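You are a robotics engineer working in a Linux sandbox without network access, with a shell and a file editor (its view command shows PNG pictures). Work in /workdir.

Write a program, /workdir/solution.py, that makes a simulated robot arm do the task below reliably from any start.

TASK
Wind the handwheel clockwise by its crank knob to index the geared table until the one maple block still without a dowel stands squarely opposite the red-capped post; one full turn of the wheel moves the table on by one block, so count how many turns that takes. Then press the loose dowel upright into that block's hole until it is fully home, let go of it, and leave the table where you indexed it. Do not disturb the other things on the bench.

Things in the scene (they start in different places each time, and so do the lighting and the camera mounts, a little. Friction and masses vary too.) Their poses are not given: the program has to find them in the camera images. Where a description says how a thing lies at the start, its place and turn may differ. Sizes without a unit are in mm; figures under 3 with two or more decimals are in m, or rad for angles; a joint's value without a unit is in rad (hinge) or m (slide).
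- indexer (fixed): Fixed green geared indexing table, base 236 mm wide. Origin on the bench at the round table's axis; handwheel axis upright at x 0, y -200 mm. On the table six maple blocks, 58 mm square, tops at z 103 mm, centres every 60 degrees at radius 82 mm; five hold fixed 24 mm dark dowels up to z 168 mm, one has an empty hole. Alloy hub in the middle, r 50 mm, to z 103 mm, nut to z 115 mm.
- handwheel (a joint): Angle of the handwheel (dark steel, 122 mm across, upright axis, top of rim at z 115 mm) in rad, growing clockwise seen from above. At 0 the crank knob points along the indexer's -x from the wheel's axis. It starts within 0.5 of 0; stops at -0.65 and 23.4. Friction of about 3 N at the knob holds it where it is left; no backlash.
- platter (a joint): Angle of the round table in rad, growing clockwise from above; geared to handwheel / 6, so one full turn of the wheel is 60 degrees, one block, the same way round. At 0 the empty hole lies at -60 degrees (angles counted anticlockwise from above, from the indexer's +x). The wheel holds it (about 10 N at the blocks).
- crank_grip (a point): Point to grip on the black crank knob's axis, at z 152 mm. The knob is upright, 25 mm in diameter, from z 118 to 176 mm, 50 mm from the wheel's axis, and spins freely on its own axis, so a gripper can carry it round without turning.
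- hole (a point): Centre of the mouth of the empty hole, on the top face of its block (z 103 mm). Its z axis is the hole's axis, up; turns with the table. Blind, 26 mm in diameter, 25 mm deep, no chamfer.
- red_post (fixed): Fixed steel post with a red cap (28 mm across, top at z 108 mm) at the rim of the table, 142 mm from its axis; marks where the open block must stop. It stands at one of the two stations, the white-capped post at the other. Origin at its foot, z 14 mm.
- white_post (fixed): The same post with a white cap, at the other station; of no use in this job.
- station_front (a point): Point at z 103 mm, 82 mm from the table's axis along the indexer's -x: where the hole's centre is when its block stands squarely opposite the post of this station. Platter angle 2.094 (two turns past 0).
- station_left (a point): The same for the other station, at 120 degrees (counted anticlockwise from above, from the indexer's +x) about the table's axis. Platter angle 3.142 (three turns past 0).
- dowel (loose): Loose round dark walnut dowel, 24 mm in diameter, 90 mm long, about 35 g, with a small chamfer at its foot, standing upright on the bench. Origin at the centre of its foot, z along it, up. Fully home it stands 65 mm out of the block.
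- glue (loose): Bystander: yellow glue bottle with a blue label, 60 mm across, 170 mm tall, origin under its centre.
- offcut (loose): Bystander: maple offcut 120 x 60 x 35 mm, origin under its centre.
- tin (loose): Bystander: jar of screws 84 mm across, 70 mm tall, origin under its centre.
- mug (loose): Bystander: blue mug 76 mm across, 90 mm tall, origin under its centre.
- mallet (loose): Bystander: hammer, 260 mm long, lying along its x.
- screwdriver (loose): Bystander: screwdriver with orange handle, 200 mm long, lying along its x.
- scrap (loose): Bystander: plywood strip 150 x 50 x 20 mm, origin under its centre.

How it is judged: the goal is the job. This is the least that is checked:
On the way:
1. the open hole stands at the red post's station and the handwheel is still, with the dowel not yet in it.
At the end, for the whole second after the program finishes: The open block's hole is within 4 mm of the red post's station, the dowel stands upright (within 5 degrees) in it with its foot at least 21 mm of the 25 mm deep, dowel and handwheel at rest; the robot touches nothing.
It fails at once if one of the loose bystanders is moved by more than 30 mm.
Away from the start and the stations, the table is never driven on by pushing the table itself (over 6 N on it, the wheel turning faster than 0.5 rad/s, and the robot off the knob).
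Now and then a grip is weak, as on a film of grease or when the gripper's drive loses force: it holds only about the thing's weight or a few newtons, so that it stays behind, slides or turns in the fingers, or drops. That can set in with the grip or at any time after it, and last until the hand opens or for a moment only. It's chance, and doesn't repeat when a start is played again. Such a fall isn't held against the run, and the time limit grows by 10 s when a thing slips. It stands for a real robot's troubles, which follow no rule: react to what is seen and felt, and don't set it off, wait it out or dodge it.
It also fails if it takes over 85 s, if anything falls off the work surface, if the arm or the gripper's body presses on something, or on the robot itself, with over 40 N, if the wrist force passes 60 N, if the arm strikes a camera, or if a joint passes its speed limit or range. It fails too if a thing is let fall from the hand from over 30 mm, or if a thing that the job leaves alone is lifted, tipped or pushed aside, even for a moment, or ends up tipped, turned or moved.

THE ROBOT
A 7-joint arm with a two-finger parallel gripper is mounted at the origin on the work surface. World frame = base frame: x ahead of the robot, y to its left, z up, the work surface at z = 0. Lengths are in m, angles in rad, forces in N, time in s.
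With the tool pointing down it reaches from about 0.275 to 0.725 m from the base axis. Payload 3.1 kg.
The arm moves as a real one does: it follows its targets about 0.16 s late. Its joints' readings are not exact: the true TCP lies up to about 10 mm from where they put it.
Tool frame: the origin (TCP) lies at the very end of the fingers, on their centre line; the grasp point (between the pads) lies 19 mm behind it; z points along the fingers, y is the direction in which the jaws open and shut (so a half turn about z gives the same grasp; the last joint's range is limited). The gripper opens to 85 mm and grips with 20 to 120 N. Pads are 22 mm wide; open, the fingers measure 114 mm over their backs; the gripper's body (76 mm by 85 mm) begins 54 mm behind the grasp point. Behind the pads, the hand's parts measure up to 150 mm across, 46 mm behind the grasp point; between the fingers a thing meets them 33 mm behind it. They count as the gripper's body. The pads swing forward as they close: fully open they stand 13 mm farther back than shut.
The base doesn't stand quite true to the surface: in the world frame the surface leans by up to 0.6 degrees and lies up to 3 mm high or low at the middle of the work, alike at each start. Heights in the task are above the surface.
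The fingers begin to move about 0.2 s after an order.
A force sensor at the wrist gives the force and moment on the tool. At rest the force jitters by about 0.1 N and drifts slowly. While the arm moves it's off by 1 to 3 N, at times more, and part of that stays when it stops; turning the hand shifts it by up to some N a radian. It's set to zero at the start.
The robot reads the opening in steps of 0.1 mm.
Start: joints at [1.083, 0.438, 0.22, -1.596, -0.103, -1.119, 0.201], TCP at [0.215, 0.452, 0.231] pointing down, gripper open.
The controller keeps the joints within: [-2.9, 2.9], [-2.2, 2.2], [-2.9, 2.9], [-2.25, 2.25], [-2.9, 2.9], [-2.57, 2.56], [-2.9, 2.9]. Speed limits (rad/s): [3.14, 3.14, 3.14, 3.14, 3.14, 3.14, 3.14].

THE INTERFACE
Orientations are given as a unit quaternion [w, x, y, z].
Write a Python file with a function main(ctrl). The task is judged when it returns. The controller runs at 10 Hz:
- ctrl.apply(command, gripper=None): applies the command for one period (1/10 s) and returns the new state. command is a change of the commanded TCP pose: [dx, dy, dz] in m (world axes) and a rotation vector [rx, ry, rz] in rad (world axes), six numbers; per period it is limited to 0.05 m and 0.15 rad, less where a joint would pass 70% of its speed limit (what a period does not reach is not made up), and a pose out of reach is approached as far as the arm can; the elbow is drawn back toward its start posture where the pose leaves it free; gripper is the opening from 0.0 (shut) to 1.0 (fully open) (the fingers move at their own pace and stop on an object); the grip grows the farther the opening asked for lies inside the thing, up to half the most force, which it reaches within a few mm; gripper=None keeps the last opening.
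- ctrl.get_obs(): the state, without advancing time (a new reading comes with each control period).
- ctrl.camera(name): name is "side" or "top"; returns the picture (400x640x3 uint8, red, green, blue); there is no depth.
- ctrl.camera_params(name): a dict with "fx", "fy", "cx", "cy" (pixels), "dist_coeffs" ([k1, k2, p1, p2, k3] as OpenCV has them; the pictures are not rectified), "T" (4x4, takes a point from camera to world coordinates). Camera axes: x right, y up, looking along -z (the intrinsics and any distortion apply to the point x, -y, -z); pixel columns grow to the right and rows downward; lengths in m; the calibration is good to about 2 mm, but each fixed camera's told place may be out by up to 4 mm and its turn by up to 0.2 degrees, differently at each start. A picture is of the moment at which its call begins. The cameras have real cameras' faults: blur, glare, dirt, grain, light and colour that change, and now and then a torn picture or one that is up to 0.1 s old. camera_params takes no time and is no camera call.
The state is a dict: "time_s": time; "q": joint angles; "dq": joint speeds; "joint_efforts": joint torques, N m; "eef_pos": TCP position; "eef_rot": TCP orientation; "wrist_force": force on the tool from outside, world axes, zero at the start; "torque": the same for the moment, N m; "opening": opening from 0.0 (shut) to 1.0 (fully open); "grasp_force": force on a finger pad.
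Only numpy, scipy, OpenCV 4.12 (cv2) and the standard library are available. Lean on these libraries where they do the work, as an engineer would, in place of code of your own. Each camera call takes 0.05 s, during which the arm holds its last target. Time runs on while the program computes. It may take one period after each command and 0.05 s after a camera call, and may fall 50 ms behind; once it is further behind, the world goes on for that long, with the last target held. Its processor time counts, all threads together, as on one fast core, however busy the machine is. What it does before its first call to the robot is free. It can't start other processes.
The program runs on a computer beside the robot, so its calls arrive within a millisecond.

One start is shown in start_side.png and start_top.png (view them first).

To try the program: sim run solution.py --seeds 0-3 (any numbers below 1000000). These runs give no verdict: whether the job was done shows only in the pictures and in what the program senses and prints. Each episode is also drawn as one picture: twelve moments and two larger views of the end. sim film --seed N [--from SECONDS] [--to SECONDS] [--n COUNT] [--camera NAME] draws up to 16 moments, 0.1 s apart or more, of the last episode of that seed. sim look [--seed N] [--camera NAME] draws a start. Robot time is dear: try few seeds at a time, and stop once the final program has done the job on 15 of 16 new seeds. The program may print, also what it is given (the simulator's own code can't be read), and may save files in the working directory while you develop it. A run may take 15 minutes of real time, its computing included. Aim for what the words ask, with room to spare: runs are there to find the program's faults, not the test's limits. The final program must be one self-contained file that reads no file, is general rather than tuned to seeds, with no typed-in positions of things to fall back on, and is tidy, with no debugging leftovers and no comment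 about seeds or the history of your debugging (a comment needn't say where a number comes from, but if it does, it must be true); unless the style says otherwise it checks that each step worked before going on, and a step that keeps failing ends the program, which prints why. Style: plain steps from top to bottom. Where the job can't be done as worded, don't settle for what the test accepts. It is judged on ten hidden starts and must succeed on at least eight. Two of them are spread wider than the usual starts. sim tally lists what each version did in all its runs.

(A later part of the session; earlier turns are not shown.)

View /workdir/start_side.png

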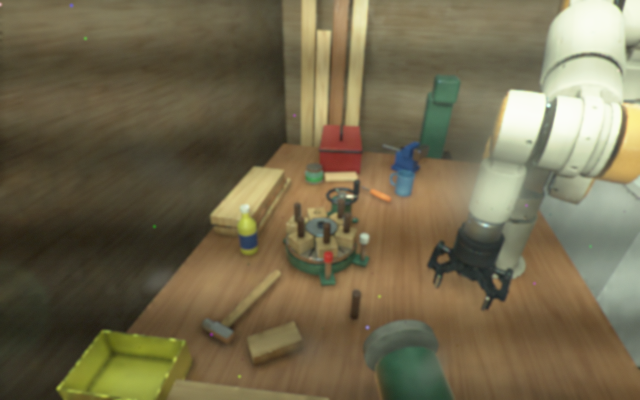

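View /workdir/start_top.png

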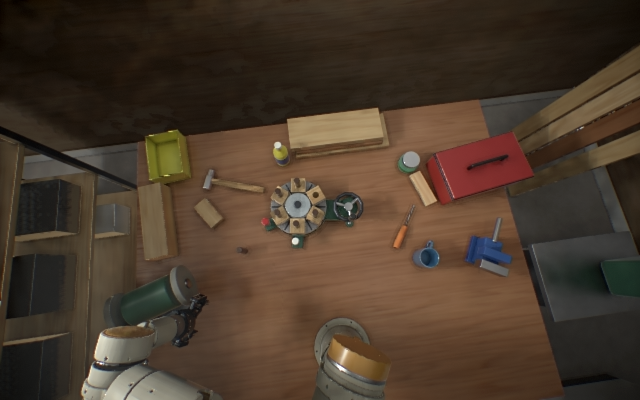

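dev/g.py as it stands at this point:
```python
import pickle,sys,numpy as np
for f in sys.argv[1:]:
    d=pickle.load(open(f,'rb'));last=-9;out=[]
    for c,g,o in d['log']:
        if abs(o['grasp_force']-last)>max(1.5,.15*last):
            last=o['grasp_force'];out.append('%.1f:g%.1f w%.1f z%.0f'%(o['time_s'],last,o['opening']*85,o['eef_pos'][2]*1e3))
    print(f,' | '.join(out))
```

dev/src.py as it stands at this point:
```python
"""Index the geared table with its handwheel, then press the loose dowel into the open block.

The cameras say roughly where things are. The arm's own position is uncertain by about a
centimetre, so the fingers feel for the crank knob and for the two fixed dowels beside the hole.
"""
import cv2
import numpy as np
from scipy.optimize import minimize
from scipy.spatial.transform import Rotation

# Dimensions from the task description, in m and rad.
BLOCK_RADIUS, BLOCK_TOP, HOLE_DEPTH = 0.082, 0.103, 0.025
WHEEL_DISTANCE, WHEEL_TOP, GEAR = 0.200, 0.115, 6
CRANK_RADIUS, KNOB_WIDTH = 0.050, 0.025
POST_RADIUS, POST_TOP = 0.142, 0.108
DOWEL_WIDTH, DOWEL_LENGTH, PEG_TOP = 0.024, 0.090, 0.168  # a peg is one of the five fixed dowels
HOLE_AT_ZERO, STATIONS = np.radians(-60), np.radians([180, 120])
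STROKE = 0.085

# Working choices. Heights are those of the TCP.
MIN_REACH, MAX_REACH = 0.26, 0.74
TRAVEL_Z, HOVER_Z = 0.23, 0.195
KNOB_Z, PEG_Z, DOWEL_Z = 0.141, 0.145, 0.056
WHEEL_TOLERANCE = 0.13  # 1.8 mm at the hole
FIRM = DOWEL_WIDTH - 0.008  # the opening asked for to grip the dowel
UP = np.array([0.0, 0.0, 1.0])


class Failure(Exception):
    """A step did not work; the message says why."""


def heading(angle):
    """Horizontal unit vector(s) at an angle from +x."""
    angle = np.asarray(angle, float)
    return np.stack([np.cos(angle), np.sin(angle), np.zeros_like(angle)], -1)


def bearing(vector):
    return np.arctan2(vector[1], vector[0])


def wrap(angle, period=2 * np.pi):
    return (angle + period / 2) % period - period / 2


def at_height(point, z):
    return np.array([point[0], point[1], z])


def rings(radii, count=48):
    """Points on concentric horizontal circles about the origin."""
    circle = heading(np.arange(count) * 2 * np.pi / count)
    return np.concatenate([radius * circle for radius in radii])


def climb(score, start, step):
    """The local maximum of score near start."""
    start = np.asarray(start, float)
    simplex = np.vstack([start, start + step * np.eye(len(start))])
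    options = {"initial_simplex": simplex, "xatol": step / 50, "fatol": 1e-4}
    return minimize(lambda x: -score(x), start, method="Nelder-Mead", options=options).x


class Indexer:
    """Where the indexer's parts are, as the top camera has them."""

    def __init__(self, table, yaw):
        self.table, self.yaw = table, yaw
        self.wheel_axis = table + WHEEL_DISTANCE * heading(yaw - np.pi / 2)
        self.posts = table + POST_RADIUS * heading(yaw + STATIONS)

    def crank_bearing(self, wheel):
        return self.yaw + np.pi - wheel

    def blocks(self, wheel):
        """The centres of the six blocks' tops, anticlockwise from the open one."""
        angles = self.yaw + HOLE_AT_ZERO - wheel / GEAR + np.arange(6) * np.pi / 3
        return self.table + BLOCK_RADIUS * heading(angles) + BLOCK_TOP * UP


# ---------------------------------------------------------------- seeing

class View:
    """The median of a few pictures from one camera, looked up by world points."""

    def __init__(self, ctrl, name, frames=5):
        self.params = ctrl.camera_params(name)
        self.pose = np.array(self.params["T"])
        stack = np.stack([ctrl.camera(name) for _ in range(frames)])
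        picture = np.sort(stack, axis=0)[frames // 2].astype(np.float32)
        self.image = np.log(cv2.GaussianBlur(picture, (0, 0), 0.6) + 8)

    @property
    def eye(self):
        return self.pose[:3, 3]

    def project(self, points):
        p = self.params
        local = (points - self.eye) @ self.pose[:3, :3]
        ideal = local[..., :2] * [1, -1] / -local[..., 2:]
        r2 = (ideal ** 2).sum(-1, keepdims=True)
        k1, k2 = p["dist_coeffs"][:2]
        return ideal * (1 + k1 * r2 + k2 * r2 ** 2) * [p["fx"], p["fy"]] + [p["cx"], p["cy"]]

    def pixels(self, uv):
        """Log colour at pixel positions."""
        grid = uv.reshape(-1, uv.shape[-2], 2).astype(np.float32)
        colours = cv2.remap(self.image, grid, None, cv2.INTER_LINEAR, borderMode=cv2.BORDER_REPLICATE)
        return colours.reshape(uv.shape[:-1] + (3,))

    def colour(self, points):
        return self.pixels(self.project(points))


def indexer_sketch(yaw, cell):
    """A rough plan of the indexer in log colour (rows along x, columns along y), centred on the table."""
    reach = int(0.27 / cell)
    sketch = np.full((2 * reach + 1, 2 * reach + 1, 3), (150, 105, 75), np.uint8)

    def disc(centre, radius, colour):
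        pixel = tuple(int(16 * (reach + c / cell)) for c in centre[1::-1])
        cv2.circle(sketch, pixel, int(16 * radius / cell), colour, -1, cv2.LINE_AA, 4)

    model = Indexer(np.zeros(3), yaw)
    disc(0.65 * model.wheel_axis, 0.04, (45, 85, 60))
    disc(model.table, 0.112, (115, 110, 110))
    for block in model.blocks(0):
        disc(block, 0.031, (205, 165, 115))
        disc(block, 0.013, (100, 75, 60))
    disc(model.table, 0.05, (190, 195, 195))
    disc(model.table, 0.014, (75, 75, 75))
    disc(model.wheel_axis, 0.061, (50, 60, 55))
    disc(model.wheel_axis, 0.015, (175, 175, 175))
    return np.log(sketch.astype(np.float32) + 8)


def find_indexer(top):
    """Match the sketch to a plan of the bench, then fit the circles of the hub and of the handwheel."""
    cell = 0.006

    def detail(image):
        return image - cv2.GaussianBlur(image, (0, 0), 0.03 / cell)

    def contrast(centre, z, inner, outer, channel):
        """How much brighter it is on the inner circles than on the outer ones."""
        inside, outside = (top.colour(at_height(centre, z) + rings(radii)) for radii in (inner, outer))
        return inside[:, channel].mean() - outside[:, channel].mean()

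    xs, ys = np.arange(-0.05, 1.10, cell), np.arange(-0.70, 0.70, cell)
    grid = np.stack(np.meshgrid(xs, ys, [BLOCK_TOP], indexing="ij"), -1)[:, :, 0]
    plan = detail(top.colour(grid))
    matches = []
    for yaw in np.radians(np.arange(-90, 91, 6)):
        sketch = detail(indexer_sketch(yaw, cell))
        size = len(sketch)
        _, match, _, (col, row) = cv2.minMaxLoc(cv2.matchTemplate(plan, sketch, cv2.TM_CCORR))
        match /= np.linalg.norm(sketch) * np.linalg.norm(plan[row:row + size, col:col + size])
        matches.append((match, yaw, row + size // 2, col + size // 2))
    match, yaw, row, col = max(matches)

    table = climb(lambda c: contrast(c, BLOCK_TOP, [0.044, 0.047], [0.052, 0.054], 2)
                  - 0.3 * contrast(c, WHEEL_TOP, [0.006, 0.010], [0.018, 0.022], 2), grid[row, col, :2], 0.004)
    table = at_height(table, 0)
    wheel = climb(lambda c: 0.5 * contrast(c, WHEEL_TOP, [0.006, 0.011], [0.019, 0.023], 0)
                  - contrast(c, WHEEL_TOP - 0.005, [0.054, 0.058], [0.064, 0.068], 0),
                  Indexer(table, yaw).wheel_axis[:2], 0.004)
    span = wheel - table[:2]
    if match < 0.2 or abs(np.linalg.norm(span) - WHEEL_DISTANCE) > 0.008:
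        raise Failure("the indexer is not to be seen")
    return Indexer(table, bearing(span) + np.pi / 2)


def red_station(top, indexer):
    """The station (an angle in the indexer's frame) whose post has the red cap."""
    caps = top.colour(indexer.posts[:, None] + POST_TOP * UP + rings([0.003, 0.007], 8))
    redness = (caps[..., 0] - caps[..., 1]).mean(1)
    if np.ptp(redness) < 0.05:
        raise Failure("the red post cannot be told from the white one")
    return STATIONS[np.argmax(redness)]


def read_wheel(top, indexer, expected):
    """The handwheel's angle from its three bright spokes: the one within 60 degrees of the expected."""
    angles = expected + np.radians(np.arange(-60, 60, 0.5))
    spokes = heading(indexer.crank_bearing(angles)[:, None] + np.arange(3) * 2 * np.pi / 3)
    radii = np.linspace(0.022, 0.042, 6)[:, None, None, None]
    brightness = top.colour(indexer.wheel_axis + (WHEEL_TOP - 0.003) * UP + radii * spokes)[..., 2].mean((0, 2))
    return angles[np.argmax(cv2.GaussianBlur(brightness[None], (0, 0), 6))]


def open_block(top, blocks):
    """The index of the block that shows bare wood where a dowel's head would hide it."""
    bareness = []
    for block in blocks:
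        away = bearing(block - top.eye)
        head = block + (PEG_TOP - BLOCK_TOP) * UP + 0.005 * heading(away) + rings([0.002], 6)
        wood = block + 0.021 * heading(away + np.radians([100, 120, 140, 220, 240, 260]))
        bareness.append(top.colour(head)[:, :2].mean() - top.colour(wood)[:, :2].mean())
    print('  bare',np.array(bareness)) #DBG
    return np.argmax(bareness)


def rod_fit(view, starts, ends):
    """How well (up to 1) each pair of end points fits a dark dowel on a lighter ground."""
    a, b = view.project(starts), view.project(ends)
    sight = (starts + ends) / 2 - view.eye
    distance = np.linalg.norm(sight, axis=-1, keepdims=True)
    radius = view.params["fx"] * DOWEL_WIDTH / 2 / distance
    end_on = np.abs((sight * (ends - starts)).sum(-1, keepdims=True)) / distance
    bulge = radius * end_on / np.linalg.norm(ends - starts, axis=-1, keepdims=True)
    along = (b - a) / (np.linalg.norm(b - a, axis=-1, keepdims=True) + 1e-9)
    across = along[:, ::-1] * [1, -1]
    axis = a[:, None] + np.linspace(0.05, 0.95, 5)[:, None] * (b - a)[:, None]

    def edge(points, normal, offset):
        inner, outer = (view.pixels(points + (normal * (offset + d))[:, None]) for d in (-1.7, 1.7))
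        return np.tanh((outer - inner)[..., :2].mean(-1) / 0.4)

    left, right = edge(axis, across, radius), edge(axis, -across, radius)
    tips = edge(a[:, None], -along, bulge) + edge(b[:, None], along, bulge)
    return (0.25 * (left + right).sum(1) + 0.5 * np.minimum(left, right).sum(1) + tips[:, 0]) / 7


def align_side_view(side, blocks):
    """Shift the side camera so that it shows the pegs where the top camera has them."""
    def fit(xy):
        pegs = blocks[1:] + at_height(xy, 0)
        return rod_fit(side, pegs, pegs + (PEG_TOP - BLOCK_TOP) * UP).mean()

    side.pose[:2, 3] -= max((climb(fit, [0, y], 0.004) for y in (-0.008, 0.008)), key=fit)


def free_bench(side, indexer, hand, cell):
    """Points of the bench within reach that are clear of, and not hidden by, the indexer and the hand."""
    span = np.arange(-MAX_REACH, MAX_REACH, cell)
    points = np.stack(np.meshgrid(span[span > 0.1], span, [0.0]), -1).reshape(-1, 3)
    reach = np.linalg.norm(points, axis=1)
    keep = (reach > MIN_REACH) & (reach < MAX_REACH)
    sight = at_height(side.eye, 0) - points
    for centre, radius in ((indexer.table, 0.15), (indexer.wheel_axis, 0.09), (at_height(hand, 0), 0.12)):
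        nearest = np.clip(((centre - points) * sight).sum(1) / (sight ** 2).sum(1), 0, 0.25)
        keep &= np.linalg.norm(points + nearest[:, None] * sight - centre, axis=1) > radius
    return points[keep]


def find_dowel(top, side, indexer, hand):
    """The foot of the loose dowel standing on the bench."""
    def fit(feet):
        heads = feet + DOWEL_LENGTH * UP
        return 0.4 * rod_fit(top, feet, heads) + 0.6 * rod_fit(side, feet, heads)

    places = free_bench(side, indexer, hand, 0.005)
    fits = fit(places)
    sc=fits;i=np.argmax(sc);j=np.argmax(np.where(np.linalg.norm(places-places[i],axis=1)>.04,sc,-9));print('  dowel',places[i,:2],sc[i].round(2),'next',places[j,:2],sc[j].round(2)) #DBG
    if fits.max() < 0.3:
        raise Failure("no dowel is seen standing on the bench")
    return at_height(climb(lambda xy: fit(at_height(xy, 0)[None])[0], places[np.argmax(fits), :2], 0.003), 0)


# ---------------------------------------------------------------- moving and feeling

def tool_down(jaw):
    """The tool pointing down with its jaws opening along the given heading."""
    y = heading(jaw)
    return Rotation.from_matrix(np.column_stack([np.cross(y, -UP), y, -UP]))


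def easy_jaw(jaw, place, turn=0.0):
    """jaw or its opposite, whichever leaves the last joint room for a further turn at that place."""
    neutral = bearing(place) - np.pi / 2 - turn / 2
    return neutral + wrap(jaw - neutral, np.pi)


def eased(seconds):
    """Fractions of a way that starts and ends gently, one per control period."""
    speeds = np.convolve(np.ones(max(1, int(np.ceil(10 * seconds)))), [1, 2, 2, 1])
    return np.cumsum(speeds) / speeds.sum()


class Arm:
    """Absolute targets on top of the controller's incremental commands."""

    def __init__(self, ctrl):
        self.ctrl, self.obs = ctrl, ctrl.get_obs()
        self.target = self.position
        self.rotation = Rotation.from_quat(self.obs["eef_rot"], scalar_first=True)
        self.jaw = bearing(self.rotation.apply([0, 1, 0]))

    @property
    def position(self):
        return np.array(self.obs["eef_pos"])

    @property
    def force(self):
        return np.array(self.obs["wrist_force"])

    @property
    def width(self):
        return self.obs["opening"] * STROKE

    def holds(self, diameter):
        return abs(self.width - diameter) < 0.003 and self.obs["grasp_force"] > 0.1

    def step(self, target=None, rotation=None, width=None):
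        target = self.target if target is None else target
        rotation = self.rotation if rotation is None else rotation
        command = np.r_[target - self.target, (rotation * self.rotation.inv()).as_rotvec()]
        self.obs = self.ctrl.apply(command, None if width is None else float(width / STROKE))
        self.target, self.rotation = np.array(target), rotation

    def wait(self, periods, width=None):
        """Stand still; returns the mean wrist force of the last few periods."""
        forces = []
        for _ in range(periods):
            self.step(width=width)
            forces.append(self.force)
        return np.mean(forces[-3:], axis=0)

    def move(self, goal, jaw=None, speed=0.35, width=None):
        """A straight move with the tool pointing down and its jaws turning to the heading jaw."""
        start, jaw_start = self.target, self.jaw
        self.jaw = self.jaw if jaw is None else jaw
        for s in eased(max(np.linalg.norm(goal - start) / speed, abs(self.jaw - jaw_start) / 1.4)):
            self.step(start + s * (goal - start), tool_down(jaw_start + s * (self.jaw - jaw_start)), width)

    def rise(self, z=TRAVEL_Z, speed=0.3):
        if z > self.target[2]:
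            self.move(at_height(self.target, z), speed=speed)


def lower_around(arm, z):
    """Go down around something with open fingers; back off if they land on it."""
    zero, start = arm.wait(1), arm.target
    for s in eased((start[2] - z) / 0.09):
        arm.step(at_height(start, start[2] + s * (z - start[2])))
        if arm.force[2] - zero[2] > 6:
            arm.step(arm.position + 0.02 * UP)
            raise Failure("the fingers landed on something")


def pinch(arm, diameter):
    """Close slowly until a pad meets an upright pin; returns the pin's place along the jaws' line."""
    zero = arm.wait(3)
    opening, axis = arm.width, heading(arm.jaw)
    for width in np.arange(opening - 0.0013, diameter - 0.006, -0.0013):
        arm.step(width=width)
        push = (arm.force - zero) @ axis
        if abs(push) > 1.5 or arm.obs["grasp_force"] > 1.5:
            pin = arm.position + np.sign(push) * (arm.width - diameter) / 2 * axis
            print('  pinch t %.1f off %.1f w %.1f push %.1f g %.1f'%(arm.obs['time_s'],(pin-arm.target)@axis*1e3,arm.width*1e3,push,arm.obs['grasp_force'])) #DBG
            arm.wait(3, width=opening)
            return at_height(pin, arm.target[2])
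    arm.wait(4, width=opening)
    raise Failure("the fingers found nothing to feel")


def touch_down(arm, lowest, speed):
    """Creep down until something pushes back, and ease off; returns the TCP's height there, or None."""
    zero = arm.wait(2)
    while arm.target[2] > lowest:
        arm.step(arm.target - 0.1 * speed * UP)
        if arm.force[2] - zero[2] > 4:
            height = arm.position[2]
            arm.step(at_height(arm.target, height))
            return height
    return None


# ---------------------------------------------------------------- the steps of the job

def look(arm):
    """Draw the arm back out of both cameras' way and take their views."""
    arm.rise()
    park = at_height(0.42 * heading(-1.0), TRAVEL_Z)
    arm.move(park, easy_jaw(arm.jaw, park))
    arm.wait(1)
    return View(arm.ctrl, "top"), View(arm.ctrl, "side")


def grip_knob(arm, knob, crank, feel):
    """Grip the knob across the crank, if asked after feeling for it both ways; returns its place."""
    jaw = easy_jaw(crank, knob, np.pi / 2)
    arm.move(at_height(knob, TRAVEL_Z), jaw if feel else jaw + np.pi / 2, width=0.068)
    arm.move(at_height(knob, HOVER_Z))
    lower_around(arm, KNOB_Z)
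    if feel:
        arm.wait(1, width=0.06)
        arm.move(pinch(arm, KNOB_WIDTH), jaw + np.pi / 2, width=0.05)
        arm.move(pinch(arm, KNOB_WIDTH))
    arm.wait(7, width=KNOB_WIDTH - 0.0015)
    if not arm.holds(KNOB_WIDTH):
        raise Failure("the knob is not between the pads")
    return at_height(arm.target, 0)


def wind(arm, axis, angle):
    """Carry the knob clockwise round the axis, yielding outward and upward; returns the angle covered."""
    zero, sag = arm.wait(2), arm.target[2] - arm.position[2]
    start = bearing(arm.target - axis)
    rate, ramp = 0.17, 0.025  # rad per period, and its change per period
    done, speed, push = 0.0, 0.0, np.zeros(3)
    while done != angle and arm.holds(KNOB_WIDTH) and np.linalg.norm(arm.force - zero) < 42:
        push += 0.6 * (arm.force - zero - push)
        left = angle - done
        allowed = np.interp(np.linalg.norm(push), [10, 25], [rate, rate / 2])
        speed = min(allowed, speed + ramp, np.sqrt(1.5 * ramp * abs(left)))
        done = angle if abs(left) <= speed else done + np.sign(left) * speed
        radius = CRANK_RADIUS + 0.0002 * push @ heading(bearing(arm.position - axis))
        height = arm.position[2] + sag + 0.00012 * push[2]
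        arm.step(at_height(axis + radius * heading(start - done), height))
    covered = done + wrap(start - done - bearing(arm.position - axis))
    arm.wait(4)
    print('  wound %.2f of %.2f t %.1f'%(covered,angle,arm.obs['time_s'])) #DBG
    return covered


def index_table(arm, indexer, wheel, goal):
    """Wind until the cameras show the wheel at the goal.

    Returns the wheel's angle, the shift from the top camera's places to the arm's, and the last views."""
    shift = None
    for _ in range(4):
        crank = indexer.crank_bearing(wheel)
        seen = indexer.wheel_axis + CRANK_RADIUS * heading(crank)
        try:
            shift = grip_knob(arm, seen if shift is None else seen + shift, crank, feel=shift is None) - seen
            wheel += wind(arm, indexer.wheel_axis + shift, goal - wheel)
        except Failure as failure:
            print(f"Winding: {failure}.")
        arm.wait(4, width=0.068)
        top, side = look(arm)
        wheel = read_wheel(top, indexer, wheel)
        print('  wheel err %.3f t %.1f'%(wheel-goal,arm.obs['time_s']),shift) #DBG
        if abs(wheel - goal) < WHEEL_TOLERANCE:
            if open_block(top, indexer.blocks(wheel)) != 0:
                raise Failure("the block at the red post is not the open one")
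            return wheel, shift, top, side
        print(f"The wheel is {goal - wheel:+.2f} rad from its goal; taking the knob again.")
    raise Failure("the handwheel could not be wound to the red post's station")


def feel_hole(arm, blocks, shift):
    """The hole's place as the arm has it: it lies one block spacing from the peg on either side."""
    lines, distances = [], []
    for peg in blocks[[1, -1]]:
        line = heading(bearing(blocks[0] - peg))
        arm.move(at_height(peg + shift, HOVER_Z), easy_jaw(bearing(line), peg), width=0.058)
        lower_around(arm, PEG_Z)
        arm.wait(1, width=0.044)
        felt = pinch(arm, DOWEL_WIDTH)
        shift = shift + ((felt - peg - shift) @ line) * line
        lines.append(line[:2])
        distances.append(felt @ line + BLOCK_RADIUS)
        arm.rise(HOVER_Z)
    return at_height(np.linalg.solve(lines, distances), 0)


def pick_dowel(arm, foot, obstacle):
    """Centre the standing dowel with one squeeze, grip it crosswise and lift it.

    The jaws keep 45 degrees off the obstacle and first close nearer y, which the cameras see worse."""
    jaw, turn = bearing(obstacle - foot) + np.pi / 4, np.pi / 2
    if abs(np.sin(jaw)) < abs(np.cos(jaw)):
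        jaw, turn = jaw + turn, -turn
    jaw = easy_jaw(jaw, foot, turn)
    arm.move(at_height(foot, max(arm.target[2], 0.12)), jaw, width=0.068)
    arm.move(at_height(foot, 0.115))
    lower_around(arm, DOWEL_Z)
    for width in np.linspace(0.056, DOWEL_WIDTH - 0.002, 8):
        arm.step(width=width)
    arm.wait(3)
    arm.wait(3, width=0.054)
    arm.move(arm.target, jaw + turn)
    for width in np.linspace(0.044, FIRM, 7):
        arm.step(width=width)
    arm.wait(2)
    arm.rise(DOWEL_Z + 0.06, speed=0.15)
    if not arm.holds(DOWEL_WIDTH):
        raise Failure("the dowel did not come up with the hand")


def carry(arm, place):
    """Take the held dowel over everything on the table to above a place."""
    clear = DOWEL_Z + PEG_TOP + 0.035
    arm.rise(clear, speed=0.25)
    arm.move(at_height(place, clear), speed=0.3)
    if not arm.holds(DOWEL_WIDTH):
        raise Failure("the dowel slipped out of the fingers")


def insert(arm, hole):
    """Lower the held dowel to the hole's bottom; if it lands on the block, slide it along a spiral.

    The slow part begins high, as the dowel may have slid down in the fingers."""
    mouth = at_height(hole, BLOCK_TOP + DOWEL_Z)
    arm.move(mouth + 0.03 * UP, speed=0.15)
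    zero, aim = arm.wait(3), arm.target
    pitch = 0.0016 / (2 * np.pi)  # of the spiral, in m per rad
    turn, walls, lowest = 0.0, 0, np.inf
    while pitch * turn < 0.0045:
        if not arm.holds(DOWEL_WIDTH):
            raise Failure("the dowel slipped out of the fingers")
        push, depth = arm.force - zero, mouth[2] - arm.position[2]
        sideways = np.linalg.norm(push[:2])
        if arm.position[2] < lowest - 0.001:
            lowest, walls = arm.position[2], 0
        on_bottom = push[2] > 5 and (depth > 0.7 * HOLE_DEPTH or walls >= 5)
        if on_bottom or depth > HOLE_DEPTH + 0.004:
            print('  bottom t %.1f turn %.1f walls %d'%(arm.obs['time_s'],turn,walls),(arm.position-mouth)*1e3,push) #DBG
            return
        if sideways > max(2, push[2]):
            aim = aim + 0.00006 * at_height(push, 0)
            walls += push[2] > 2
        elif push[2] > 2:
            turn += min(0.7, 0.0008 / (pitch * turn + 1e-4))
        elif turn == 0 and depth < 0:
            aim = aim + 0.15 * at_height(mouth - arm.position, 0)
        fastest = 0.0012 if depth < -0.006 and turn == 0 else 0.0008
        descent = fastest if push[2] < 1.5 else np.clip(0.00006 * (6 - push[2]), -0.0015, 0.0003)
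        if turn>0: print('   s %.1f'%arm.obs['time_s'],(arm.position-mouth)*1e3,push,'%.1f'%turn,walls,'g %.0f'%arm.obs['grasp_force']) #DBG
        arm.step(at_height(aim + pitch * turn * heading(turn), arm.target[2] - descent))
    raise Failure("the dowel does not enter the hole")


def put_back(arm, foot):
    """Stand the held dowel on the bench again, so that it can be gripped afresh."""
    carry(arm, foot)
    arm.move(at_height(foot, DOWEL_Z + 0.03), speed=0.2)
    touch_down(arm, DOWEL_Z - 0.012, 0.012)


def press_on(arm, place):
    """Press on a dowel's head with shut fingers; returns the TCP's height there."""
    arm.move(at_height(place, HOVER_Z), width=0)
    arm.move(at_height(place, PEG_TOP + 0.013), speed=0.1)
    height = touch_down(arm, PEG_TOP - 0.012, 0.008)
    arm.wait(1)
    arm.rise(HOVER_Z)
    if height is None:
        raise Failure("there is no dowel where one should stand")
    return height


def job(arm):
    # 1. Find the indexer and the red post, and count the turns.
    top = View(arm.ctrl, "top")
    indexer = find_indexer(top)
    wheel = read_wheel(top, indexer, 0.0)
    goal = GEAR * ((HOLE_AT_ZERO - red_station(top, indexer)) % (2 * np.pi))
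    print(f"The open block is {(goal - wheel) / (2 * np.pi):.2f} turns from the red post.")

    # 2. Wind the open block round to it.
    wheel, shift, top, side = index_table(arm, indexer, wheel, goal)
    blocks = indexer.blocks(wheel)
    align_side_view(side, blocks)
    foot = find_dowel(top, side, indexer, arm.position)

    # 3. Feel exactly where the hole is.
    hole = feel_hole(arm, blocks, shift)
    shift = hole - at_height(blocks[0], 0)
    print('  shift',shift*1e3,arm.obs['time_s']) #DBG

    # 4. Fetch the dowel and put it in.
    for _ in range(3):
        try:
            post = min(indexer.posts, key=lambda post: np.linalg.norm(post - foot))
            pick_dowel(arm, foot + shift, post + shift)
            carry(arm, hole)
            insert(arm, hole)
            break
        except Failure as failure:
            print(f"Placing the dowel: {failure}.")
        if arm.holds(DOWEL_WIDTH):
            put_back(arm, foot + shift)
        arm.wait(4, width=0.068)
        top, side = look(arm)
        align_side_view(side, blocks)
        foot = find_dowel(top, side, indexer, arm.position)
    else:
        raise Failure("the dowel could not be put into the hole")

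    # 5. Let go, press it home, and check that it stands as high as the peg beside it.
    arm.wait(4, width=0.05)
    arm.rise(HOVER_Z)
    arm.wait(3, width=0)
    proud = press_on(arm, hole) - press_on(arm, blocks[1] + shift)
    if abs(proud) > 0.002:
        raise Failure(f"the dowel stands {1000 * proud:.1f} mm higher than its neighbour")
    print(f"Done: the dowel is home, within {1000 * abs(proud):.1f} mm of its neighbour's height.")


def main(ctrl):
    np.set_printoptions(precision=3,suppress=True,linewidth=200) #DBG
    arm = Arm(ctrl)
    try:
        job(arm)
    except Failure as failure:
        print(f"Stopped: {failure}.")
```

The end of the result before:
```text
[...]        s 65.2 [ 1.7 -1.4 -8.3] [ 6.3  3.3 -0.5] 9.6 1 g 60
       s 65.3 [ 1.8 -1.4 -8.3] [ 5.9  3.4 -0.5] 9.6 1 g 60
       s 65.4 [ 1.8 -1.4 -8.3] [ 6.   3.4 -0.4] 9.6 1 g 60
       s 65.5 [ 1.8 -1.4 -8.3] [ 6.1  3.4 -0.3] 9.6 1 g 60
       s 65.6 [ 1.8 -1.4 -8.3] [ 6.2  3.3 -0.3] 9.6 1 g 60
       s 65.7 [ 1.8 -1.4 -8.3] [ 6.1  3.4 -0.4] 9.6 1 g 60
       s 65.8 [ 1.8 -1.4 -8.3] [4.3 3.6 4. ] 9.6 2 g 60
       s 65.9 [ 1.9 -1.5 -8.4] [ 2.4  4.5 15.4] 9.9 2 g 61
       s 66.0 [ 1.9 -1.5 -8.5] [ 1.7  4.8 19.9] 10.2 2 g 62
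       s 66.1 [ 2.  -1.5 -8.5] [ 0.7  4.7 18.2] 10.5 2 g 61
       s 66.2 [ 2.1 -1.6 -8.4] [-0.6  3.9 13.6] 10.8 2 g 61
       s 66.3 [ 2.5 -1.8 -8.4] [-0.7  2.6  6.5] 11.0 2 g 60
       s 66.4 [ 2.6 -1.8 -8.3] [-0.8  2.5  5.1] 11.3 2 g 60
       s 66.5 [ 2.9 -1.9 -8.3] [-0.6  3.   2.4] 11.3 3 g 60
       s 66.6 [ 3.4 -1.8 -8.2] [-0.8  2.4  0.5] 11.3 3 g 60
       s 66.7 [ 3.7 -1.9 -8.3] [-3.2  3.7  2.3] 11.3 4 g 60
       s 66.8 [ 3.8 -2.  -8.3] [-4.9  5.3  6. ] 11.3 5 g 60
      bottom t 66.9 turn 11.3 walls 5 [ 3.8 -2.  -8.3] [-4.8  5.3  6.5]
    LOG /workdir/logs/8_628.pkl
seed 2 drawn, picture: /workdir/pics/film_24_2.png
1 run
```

```bash
cd /workdir; sed -i 's/walls += push\[2\] > 2$/walls += push[2] > 2 and sideways > 4/; /if turn>0: print/d' dev/src.py; cat dev/src.py dev/tail.py > dev/full.py; sim run dev/full.py --seeds 5-12 | grep -v -e pinch -e drawn -e printed; for f in $(ls -t logs/*|head -8); do python3 dev/g.py $f | tr '|' '\n' | awk -F: '$1+0>13' | tr '\n' '|'; echo $f; done
```

```text
seed 5: ran (64.4 s, 0.15 s of it while the program computed)
  peaks (forces smoothed over 0.04 s; joint_speed as a share of its limit): {'wrist_N': 24.15, 'joint_speed': 0.55}
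    The open block is 3.08 turns from the red post.
      wound 19.24 of 19.38 t 24.9
      wheel err -0.070 t 27.2 [ 0.009 -0.001  0.   ]
      bare [-0.029 -0.423 -0.637 -0.262 -0.439 -0.381]
      dowel [0.44  0.345] 0.74 next [0.52  0.415] 0.34
      shift [7.852 0.917 0.   ] 38.7
      bottom t 55.9 turn 0.7 walls 0 [  0.534   0.031 -25.289] [-1.875  1.067 11.82 ]
    Done: the dowel is home, within 0.0 mm of its neighbour's height.
    LOG /workdir/logs/12_212.pkl
seed 6: ran (61.37 s, 0.22 s of it while the program computed)
  peaks (forces smoothed over 0.04 s; joint_speed as a share of its limit): {'wrist_N': 26.88, 'joint_speed': 0.48}
    The open block is 1.93 turns from the red post.
      wound 12.09 of 12.12 t 20.7
      wheel err -0.010 t 23.2 [0.01  0.002 0.   ]
      bare [-0.109 -0.686 -0.729 -0.839 -0.607 -0.661]
      dowel [0.465 0.445] 0.54 next [0.52  0.265] 0.23
      shift [10.253  3.998  0.   ] 34.3667
      bottom t 52.9 turn 0.0 walls 0 [ -0.152  -0.003 -26.268] [-3.313  4.119  7.094]
    Done: the dowel is home, within 0.0 mm of its neighbour's height.
    LOG /workdir/logs/11_353.pkl
seed 7: ran (58.81 s, 0.16 s of it while the program computed)
  peaks (forces smoothed over 0.04 s; joint_speed as a share of its limit): {'wrist_N': 27.37, 'joint_speed': 0.48}
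    The open block is 1.94 turns from the red post.
      wound 12.17 of 12.22 t 21.0
      wheel err 0.020 t 23.4 [0.009 0.001 0.   ]
      bare [-0.038 -0.573 -0.612 -0.411 -0.47  -0.524]
      dowel [0.595 0.25 ] 0.61 next [0.2   0.595] 0.22
      shift [8.364 2.458 0.   ] 34.2083
      bottom t 50.4 turn 0.0 walls 0 [  0.038   0.257 -24.875] [-2.39   0.914 12.351]
    Done: the dowel is home, within 0.0 mm of its neighbour's height.
    LOG /workdir/logs/9_906.pkl
seed 8: ran (60.05 s, 0.2 s of it while the program computed)
  peaks (forces smoothed over 0.04 s; joint_speed as a share of its limit): {'wrist_N': 26.52, 'joint_speed': 0.48}
    The open block is 2.05 turns from the red post.
      wound 12.74 of 12.85 t 20.9
      wheel err -0.045 t 23.4 [ 0.01 -0.    0.  ]
      bare [-0.094 -0.831 -0.887 -0.733 -0.716 -0.615]
      dowel [0.565 0.435] 0.95 next [0.555 0.485] 0.35
      shift [9.898 2.148 0.   ] 34.15
      bottom t 51.5 turn 0.0 walls 0 [ -0.137   0.351 -25.425] [-0.809  0.576  6.96 ]
    Done: the dowel is home, within 0.1 mm of its neighbour's height.
    LOG /workdir/logs/10_303.pkl
seed 9: ran (62.04 s, 0.19 s of it while the program computed)
  peaks (forces smoothed over 0.04 s; joint_speed as a share of its limit): {'wrist_N': 27.32, 'joint_speed': 0.49}
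    The open block is 1.94 turns from the red post.
      wound 12.16 of 12.22 t 21.2
      wheel err -0.011 t 23.7 [ 0.007 -0.005  0.   ]
      bare [-0.202 -0.502 -0.443 -0.464 -0.437 -0.415]
      dowel [0.445 0.45 ] 0.8 next [0.55 0.43] 0.42
      shift [ 6.546 -2.369  0.   ] 34.5417
      bottom t 53.5 turn 0.0 walls 0 [  0.109   0.235 -29.483] [-0.476  0.368  0.774]
    Done: the dowel is home, within 0.0 mm of its neighbour's height.
    LOG /workdir/logs/15_875.pkl
seed 10: ran (62.88 s, 0.12 s of it while the program computed)
  peaks (forces smoothed over 0.04 s; joint_speed as a share of its limit): {'wrist_N': 26.68, 'joint_speed': 0.4}
    The open block is 2.97 turns from the red post.
      wound 18.56 of 18.64 t 24.2
      wheel err 0.041 t 26.5 [ 0.014 -0.001  0.   ]
      bare [-0.021 -0.536 -0.646 -0.68  -0.522 -0.52 ]
      dowel [0.575 0.325] 0.83 next [0.43 0.04] 0.29
      shift [10.853  0.873  0.   ] 37.775
      bottom t 54.4 turn 0.0 walls 0 [  0.362  -0.143 -24.742] [-1.705  0.741  9.585]
    Done: the dowel is home, within 0.1 mm of its neighbour's height.
    LOG /workdir/logs/14_667.pkl
seed 11: ran (24.54 s, 0.19 s of it while the program computed)
  peaks (forces smoothed over 0.04 s; joint_speed as a share of its limit): {'wrist_N': 30.07, 'joint_speed': 0.37}
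    The open block is 2.03 turns from the red post.
      wound 12.67 of 12.77 t 20.2
      wheel err -0.040 t 22.7 [0.012 0.002 0.   ]
      bare [-0.048 -0.078 -0.073 -0.09  -0.153 -0.155]
      dowel [0.325 0.28 ] 0.29 next [0.555 0.465] 0.2
    Stopped: no dowel is seen standing on the bench.
    LOG /workdir/logs/13_120.pkl
seed 12: ran (89.49 s, 0.14 s of it while the program computed)
  peaks (forces smoothed over 0.04 s; joint_speed as a share of its limit): {'wrist_N': 25.7, 'joint_speed': 0.49}
    The open block is 2.00 turns from the red post.
      wound 12.49 of 12.55 t 20.8
      wheel err -0.011 t 23.2 [ 0.011 -0.004  0.   ]
      bare [-0.084 -0.389 -0.176 -0.354 -0.433 -0.43 ]
      dowel [0.38  0.295] 0.73 next [0.485 0.09 ] 0.37
      shift [10.637 -2.548  0.   ] 34.025
    Placing the dowel: the dowel did not come up with the hand.
      dowel [0.39 0.29] 0.71 next [0.485 0.09 ] 0.39
    Placing the dowel: the dowel did not come up with the hand.
      dowel [0.39 0.28] 0.71 next [0.485 0.09 ] 0.39
      bottom t 81.1 turn 0.0 walls 0 [ -0.276  -0.237 -24.719] [-2.665  1.686 12.585]
    Done: the dowel is home, within 0.1 mm of its neighbour's height.
    LOG /workdir/logs/16_777.pkl
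8 run
 21.1:g0.0 w37.4 z140 | 28.2:g3.0 w25.9 z145 | 28.3:g4.9 w24.5 z145 | 28.4:g0.0 w37.8 z145 | 33.2:g12.8 w23.5 z145 | 33.3:g40.5 w22.8 z145 | 33.4:g59.1 w22.3 z145 | 33.5:g0.0 w35.5 z145 | 39.5:g42.4 w22.9 z56 | 39.9:g0.0 w36.1 z56 | 42.2:g58.6 w22.6 z56 | 42.4:g7.8 w23.6 z56 | 42.5:g3.4 w23.8 z58 | 42.9:g0.0 w18.5 z100 | 53.9:g42.4 w22.9 z56 | 54.3:g0.0 w36.1 z56 | 56.6:g58.6 w22.6 z56 | 56.8:g10.3 w23.6 z56 | 56.9:g1.2 w23.8 z58 | 68.2:g42.4 w22.9 z56 | 68.6:g0.0 w36.1 z56 | 70.9:g58.7 w22.6 z56 | 81.4:g0.0 w35.8 z132 | 84.6:g2.5 w0.0 z174 | 84.7:g5.0 w0.0 z174 | 85.1:g0.0 w0.0 z176 | 87.6:g1.9 w-0.0 z174 | 87.7:g5.0 w-0.0 z174 | 88.1:g0.0 w0.0 z175|logs/16_777.pkl
 13.6:g33.6 w24.2 z141 | 21.5:g0.0 w37.4 z140 | 28.6:g2.6 w28.5 z145 | 28.7:g4.5 w27.1 z145 | 28.9:g0.0 w39.1 z145 | 33.7:g12.8 w23.5 z145 | 33.8:g40.5 w22.8 z145 | 33.9:g59.2 w22.3 z145 | 34.0:g0.0 w35.5 z145 | 39.7:g1.8 w22.0 z56 | 40.1:g0.0 w35.3 z56 | 42.4:g58.6 w22.6 z56 | 45.0:g6.5 w23.7 z262 | 45.1:g4.7 w23.7 z262 | 53.7:g58.6 w22.6 z129 | 53.8:g0.0 w35.8 z128 | 57.0:g2.0 w0.0 z174 | 57.1:g5.4 w0.0 z174 | 57.5:g0.0 w0.0 z176 | 60.1:g6.6 w-0.0 z174 | 60.2:g9.4 w-0.0 z174 | 60.5:g7.7 w-0.0 z174 | 60.6:g0.0 w0.0 z175|logs/15_875.pkl
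 24.5:g0.0 w37.4 z140 | 31.9:g13.1 w23.5 z145 | 32.0:g40.6 w22.8 z145 | 32.1:g0.0 w36.0 z145 | 37.1:g3.4 w29.8 z145 | 37.2:g5.4 w28.5 z145 | 37.3:g0.0 w41.7 z145 | 41.7:g42.5 w22.9 z56 | 42.1:g0.0 w36.1 z56 | 44.4:g58.6 w22.6 z57 | 54.7:g0.0 w35.8 z132 | 58.0:g5.6 w0.0 z174 | 58.1:g7.2 w0.0 z174 | 58.5:g0.0 w0.0 z175 | 61.0:g2.6 w-0.0 z174 | 61.1:g6.1 w0.0 z174 | 61.4:g3.3 w0.0 z174 | 61.5:g0.0 w0.0 z176|logs/14_667.pkl
 20.5:g0.0 w37.4 z141|logs/13_120.pkl
 25.1:g0.0 w37.4 z139 | 32.5:g12.7 w23.5 z145 | 32.6:g40.4 w22.8 z145 | 32.7:g59.0 w22.4 z145 | 32.8:g0.0 w35.5 z145 | 38.0:g3.3 w27.1 z145 | 38.1:g5.3 w25.9 z145 | 38.2:g0.0 w39.1 z145 | 42.8:g42.4 w22.9 z56 | 43.2:g0.0 w36.1 z56 | 45.5:g58.6 w22.6 z56 | 56.2:g0.0 w35.8 z132 | 59.5:g5.9 w0.0 z174 | 60.0:g0.0 w0.0 z175 | 62.5:g1.7 w-0.0 z174 | 62.6:g5.5 w-0.0 z174 | 62.9:g3.5 w-0.0 z174 | 63.0:g0.0 w0.0 z176|logs/12_212.pkl
 21.0:g0.0 w37.4 z140 | 28.5:g1.8 w27.1 z145 | 28.6:g3.5 w25.9 z145 | 28.8:g0.0 w37.8 z145 | 33.6:g13.1 w23.5 z145 | 33.7:g40.9 w22.8 z145 | 33.8:g59.2 w22.4 z145 | 33.9:g0.0 w35.5 z145 | 39.8:g42.5 w22.9 z56 | 40.2:g0.0 w36.1 z56 | 42.5:g58.6 w22.6 z56 | 53.2:g0.0 w35.8 z132 | 56.5:g6.4 w0.0 z174 | 56.6:g8.4 w0.0 z174 | 57.0:g0.0 w0.0 z176 | 59.5:g1.9 w-0.0 z174 | 59.6:g5.3 w-0.0 z174 | 60.0:g0.0 w0.0 z175|logs/11_353.pkl
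 21.2:g0.0 w37.4 z140 | 28.4:g2.7 w28.5 z145 | 28.4:g4.3 w27.2 z145 | 28.6:g0.0 w39.1 z145 | 33.5:g12.8 w23.5 z145 | 33.5:g40.4 w22.8 z145 | 33.6:g0.0 w35.9 z145 | 38.2:g42.4 w22.9 z56 | 38.6:g0.0 w36.1 z56 | 41.0:g58.6 w22.6 z57 | 51.9:g0.0 w35.8 z132 | 55.0:g1.7 w0.0 z174 | 55.1:g6.2 w0.0 z174 | 55.2:g7.9 w0.0 z174 | 55.6:g0.0 w0.0 z176 | 58.1:g1.7 w0.0 z174 | 58.2:g4.9 w0.0 z174 | 58.6:g0.0 w0.0 z175|logs/10_303.pkl
 13.4:g33.4 w24.2 z141 | 21.3:g0.0 w37.4 z140 | 28.5:g3.2 w25.9 z145 | 28.6:g4.8 w24.5 z145 | 28.7:g0.0 w37.8 z145 | 33.5:g13.5 w23.5 z145 | 33.6:g40.9 w22.8 z145 | 33.7:g0.0 w36.0 z145 | 37.8:g42.4 w22.9 z56 | 38.2:g0.0 w36.1 z56 | 40.5:g58.6 w22.6 z57 | 50.7:g0.0 w35.8 z132 | 53.9:g1.9 w0.0 z174 | 54.0:g5.2 w0.0 z174 | 54.4:g0.0 w0.0 z176 | 56.9:g2.8 w-0.0 z174 | 57.0:g5.7 w-0.0 z174 | 57.4:g0.0 w0.0 z175|logs/9_906.pkl
```

```bash
cd /workdir; cat > dev/v4.py <<'E'
import pickle,sys,cv2,numpy as np
L=[]
for f in sys.argv[1:]:
    d=pickle.load(open(f,'rb'));P=d['pics']
    L.append(np.hstack([np.median([p[2] for p in P[i:i+5]],0).astype(np.uint8) for i in (len(P)-10,len(P)-5)]))
cv2.imwrite('dev/a.png',cv2.resize(np.vstack(L),None,fx=1.5,fy=1.5,interpolation=cv2.INTER_CUBIC)[...,::-1])
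E
python3 dev/v4.py logs/13_120.pkl logs/15_875.pkl
cat > dev/t_map.py <<'E'

def job(arm):
    np.set_printoptions(precision=1)
    top,side = View(arm.ctrl, "top"),View(arm.ctrl, "side")
    indexer = find_indexer(top); wheel = read_wheel(top, indexer, 0.0)
    blocks=indexer.blocks(wheel); align_side_view(side,blocks)
    foot = find_dowel(top, side, indexer, arm.position)
    b=np.roll(blocks,2,axis=0)
    b=np.roll(blocks,3,axis=0) if 0 else blocks[[3,4,5,0,1,2]]
    hole=feel_hole(arm,b,np.array([.008,0,0])); shift = hole - at_height(b[0], 0)
    print('hole',hole*1e3,'shift',shift*1e3)
    rot=lambda p:Rotation.from_rotvec(UP*(bearing(p)-bearing(hole))).apply(shift)
    p=foot+rot(foot)
    for goal in (None,(.33,.28),(.42,.42),(.52,.25)):
        if arm.obs['time_s']>68: break
        pick_dowel(arm,p,indexer.posts[1])
        if goal is not None: p=at_height(goal,0)
        arm.move(at_height(p,.115));arm.move(at_height(p,.062),speed=.15);touch_down(arm,.045,.01);arm.wait(3)
        q=arm.position
        arm.wait(4,width=.068);top,side=look(arm);align_side_view(side,blocks)
        f=find_dowel(top,side,indexer,arm.position)
        print('AT',q*1e3,'true shift',(q-f)[:2]*1e3,'err plain',(q-f-shift)[:2]*1e3,'err rot',(q-f-rot(f))[:2]*1e3)
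E
cat dev/src.py dev/t_map.py dev/tail.py > dev/e3.py; sim run dev/e3.py --seeds 9-11 | grep -v -e pinch -e drawn -e printed -e 'dowel \['
```

View /workdir/dev/a.png

```text
seed 9: ran (77.91 s, 0.31 s of it while the program computed)
  peaks (forces smoothed over 0.04 s; joint_speed as a share of its limit): {'wrist_N': 34.89, 'joint_speed': 0.39}
    hole [534.3  89.4   0. ] shift [ 3.8 -1.1  0. ]
    AT [447.9 452.5  56.1] true shift [ 0.8 10.7] err plain [-3.  11.8] err rot [-2.9  9.3]
    AT [331.4 279.7  54.5] true shift [-0.  10.7] err plain [-3.9 11.8] err rot [-3.9  9.8]
    AT [421.3 419.8  57.6] true shift [ 0.4 11. ] err plain [-3.5 12. ] err rot [-3.4  9.7]
    AT [521.9 249.8  58.3] true shift [3.5 6.1] err plain [-0.3  7.2] err rot [-0.4  6.1]
    LOG /workdir/logs/18_875.pkl
seed 10: ran (77.31 s, 0.31 s of it while the program computed)
  peaks (forces smoothed over 0.04 s; joint_speed as a share of its limit): {'wrist_N': 31.02, 'joint_speed': 0.41}
    hole [564.7  66.    0. ] shift [11.1  1.2  0. ]
    AT [585.1 330.3  57.2] true shift [11.3  5.4] err plain [0.1 4.2] err rot [1.5 0. ]
    AT [331.4 280.4  56.3] true shift [8.4 9.3] err plain [-2.7  8.1] err rot [-0.3  2.2]
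    AT [421.2 419.7  57.7] true shift [ 7.5 10.2] err plain [-3.6  9.1] err rot [-0.5  2.4]
    AT [521.5 249.9  55. ] true shift [10.9  5.8] err plain [-0.2  4.6] err rot [0.7 1.1]
    LOG /workdir/logs/19_667.pkl
seed 11: ran (26.02 s, 0.12 s of it while the program computed)
  peaks (forces smoothed over 0.04 s; joint_speed as a share of its limit): {'wrist_N': 53.74, 'joint_speed': 0.42}
    hole [515.6 205.3   0. ] shift [10.8  6.6  0. ]
    Stopped: no dowel is seen standing on the bench.
    LOG /workdir/logs/17_120.pkl
3 run
```

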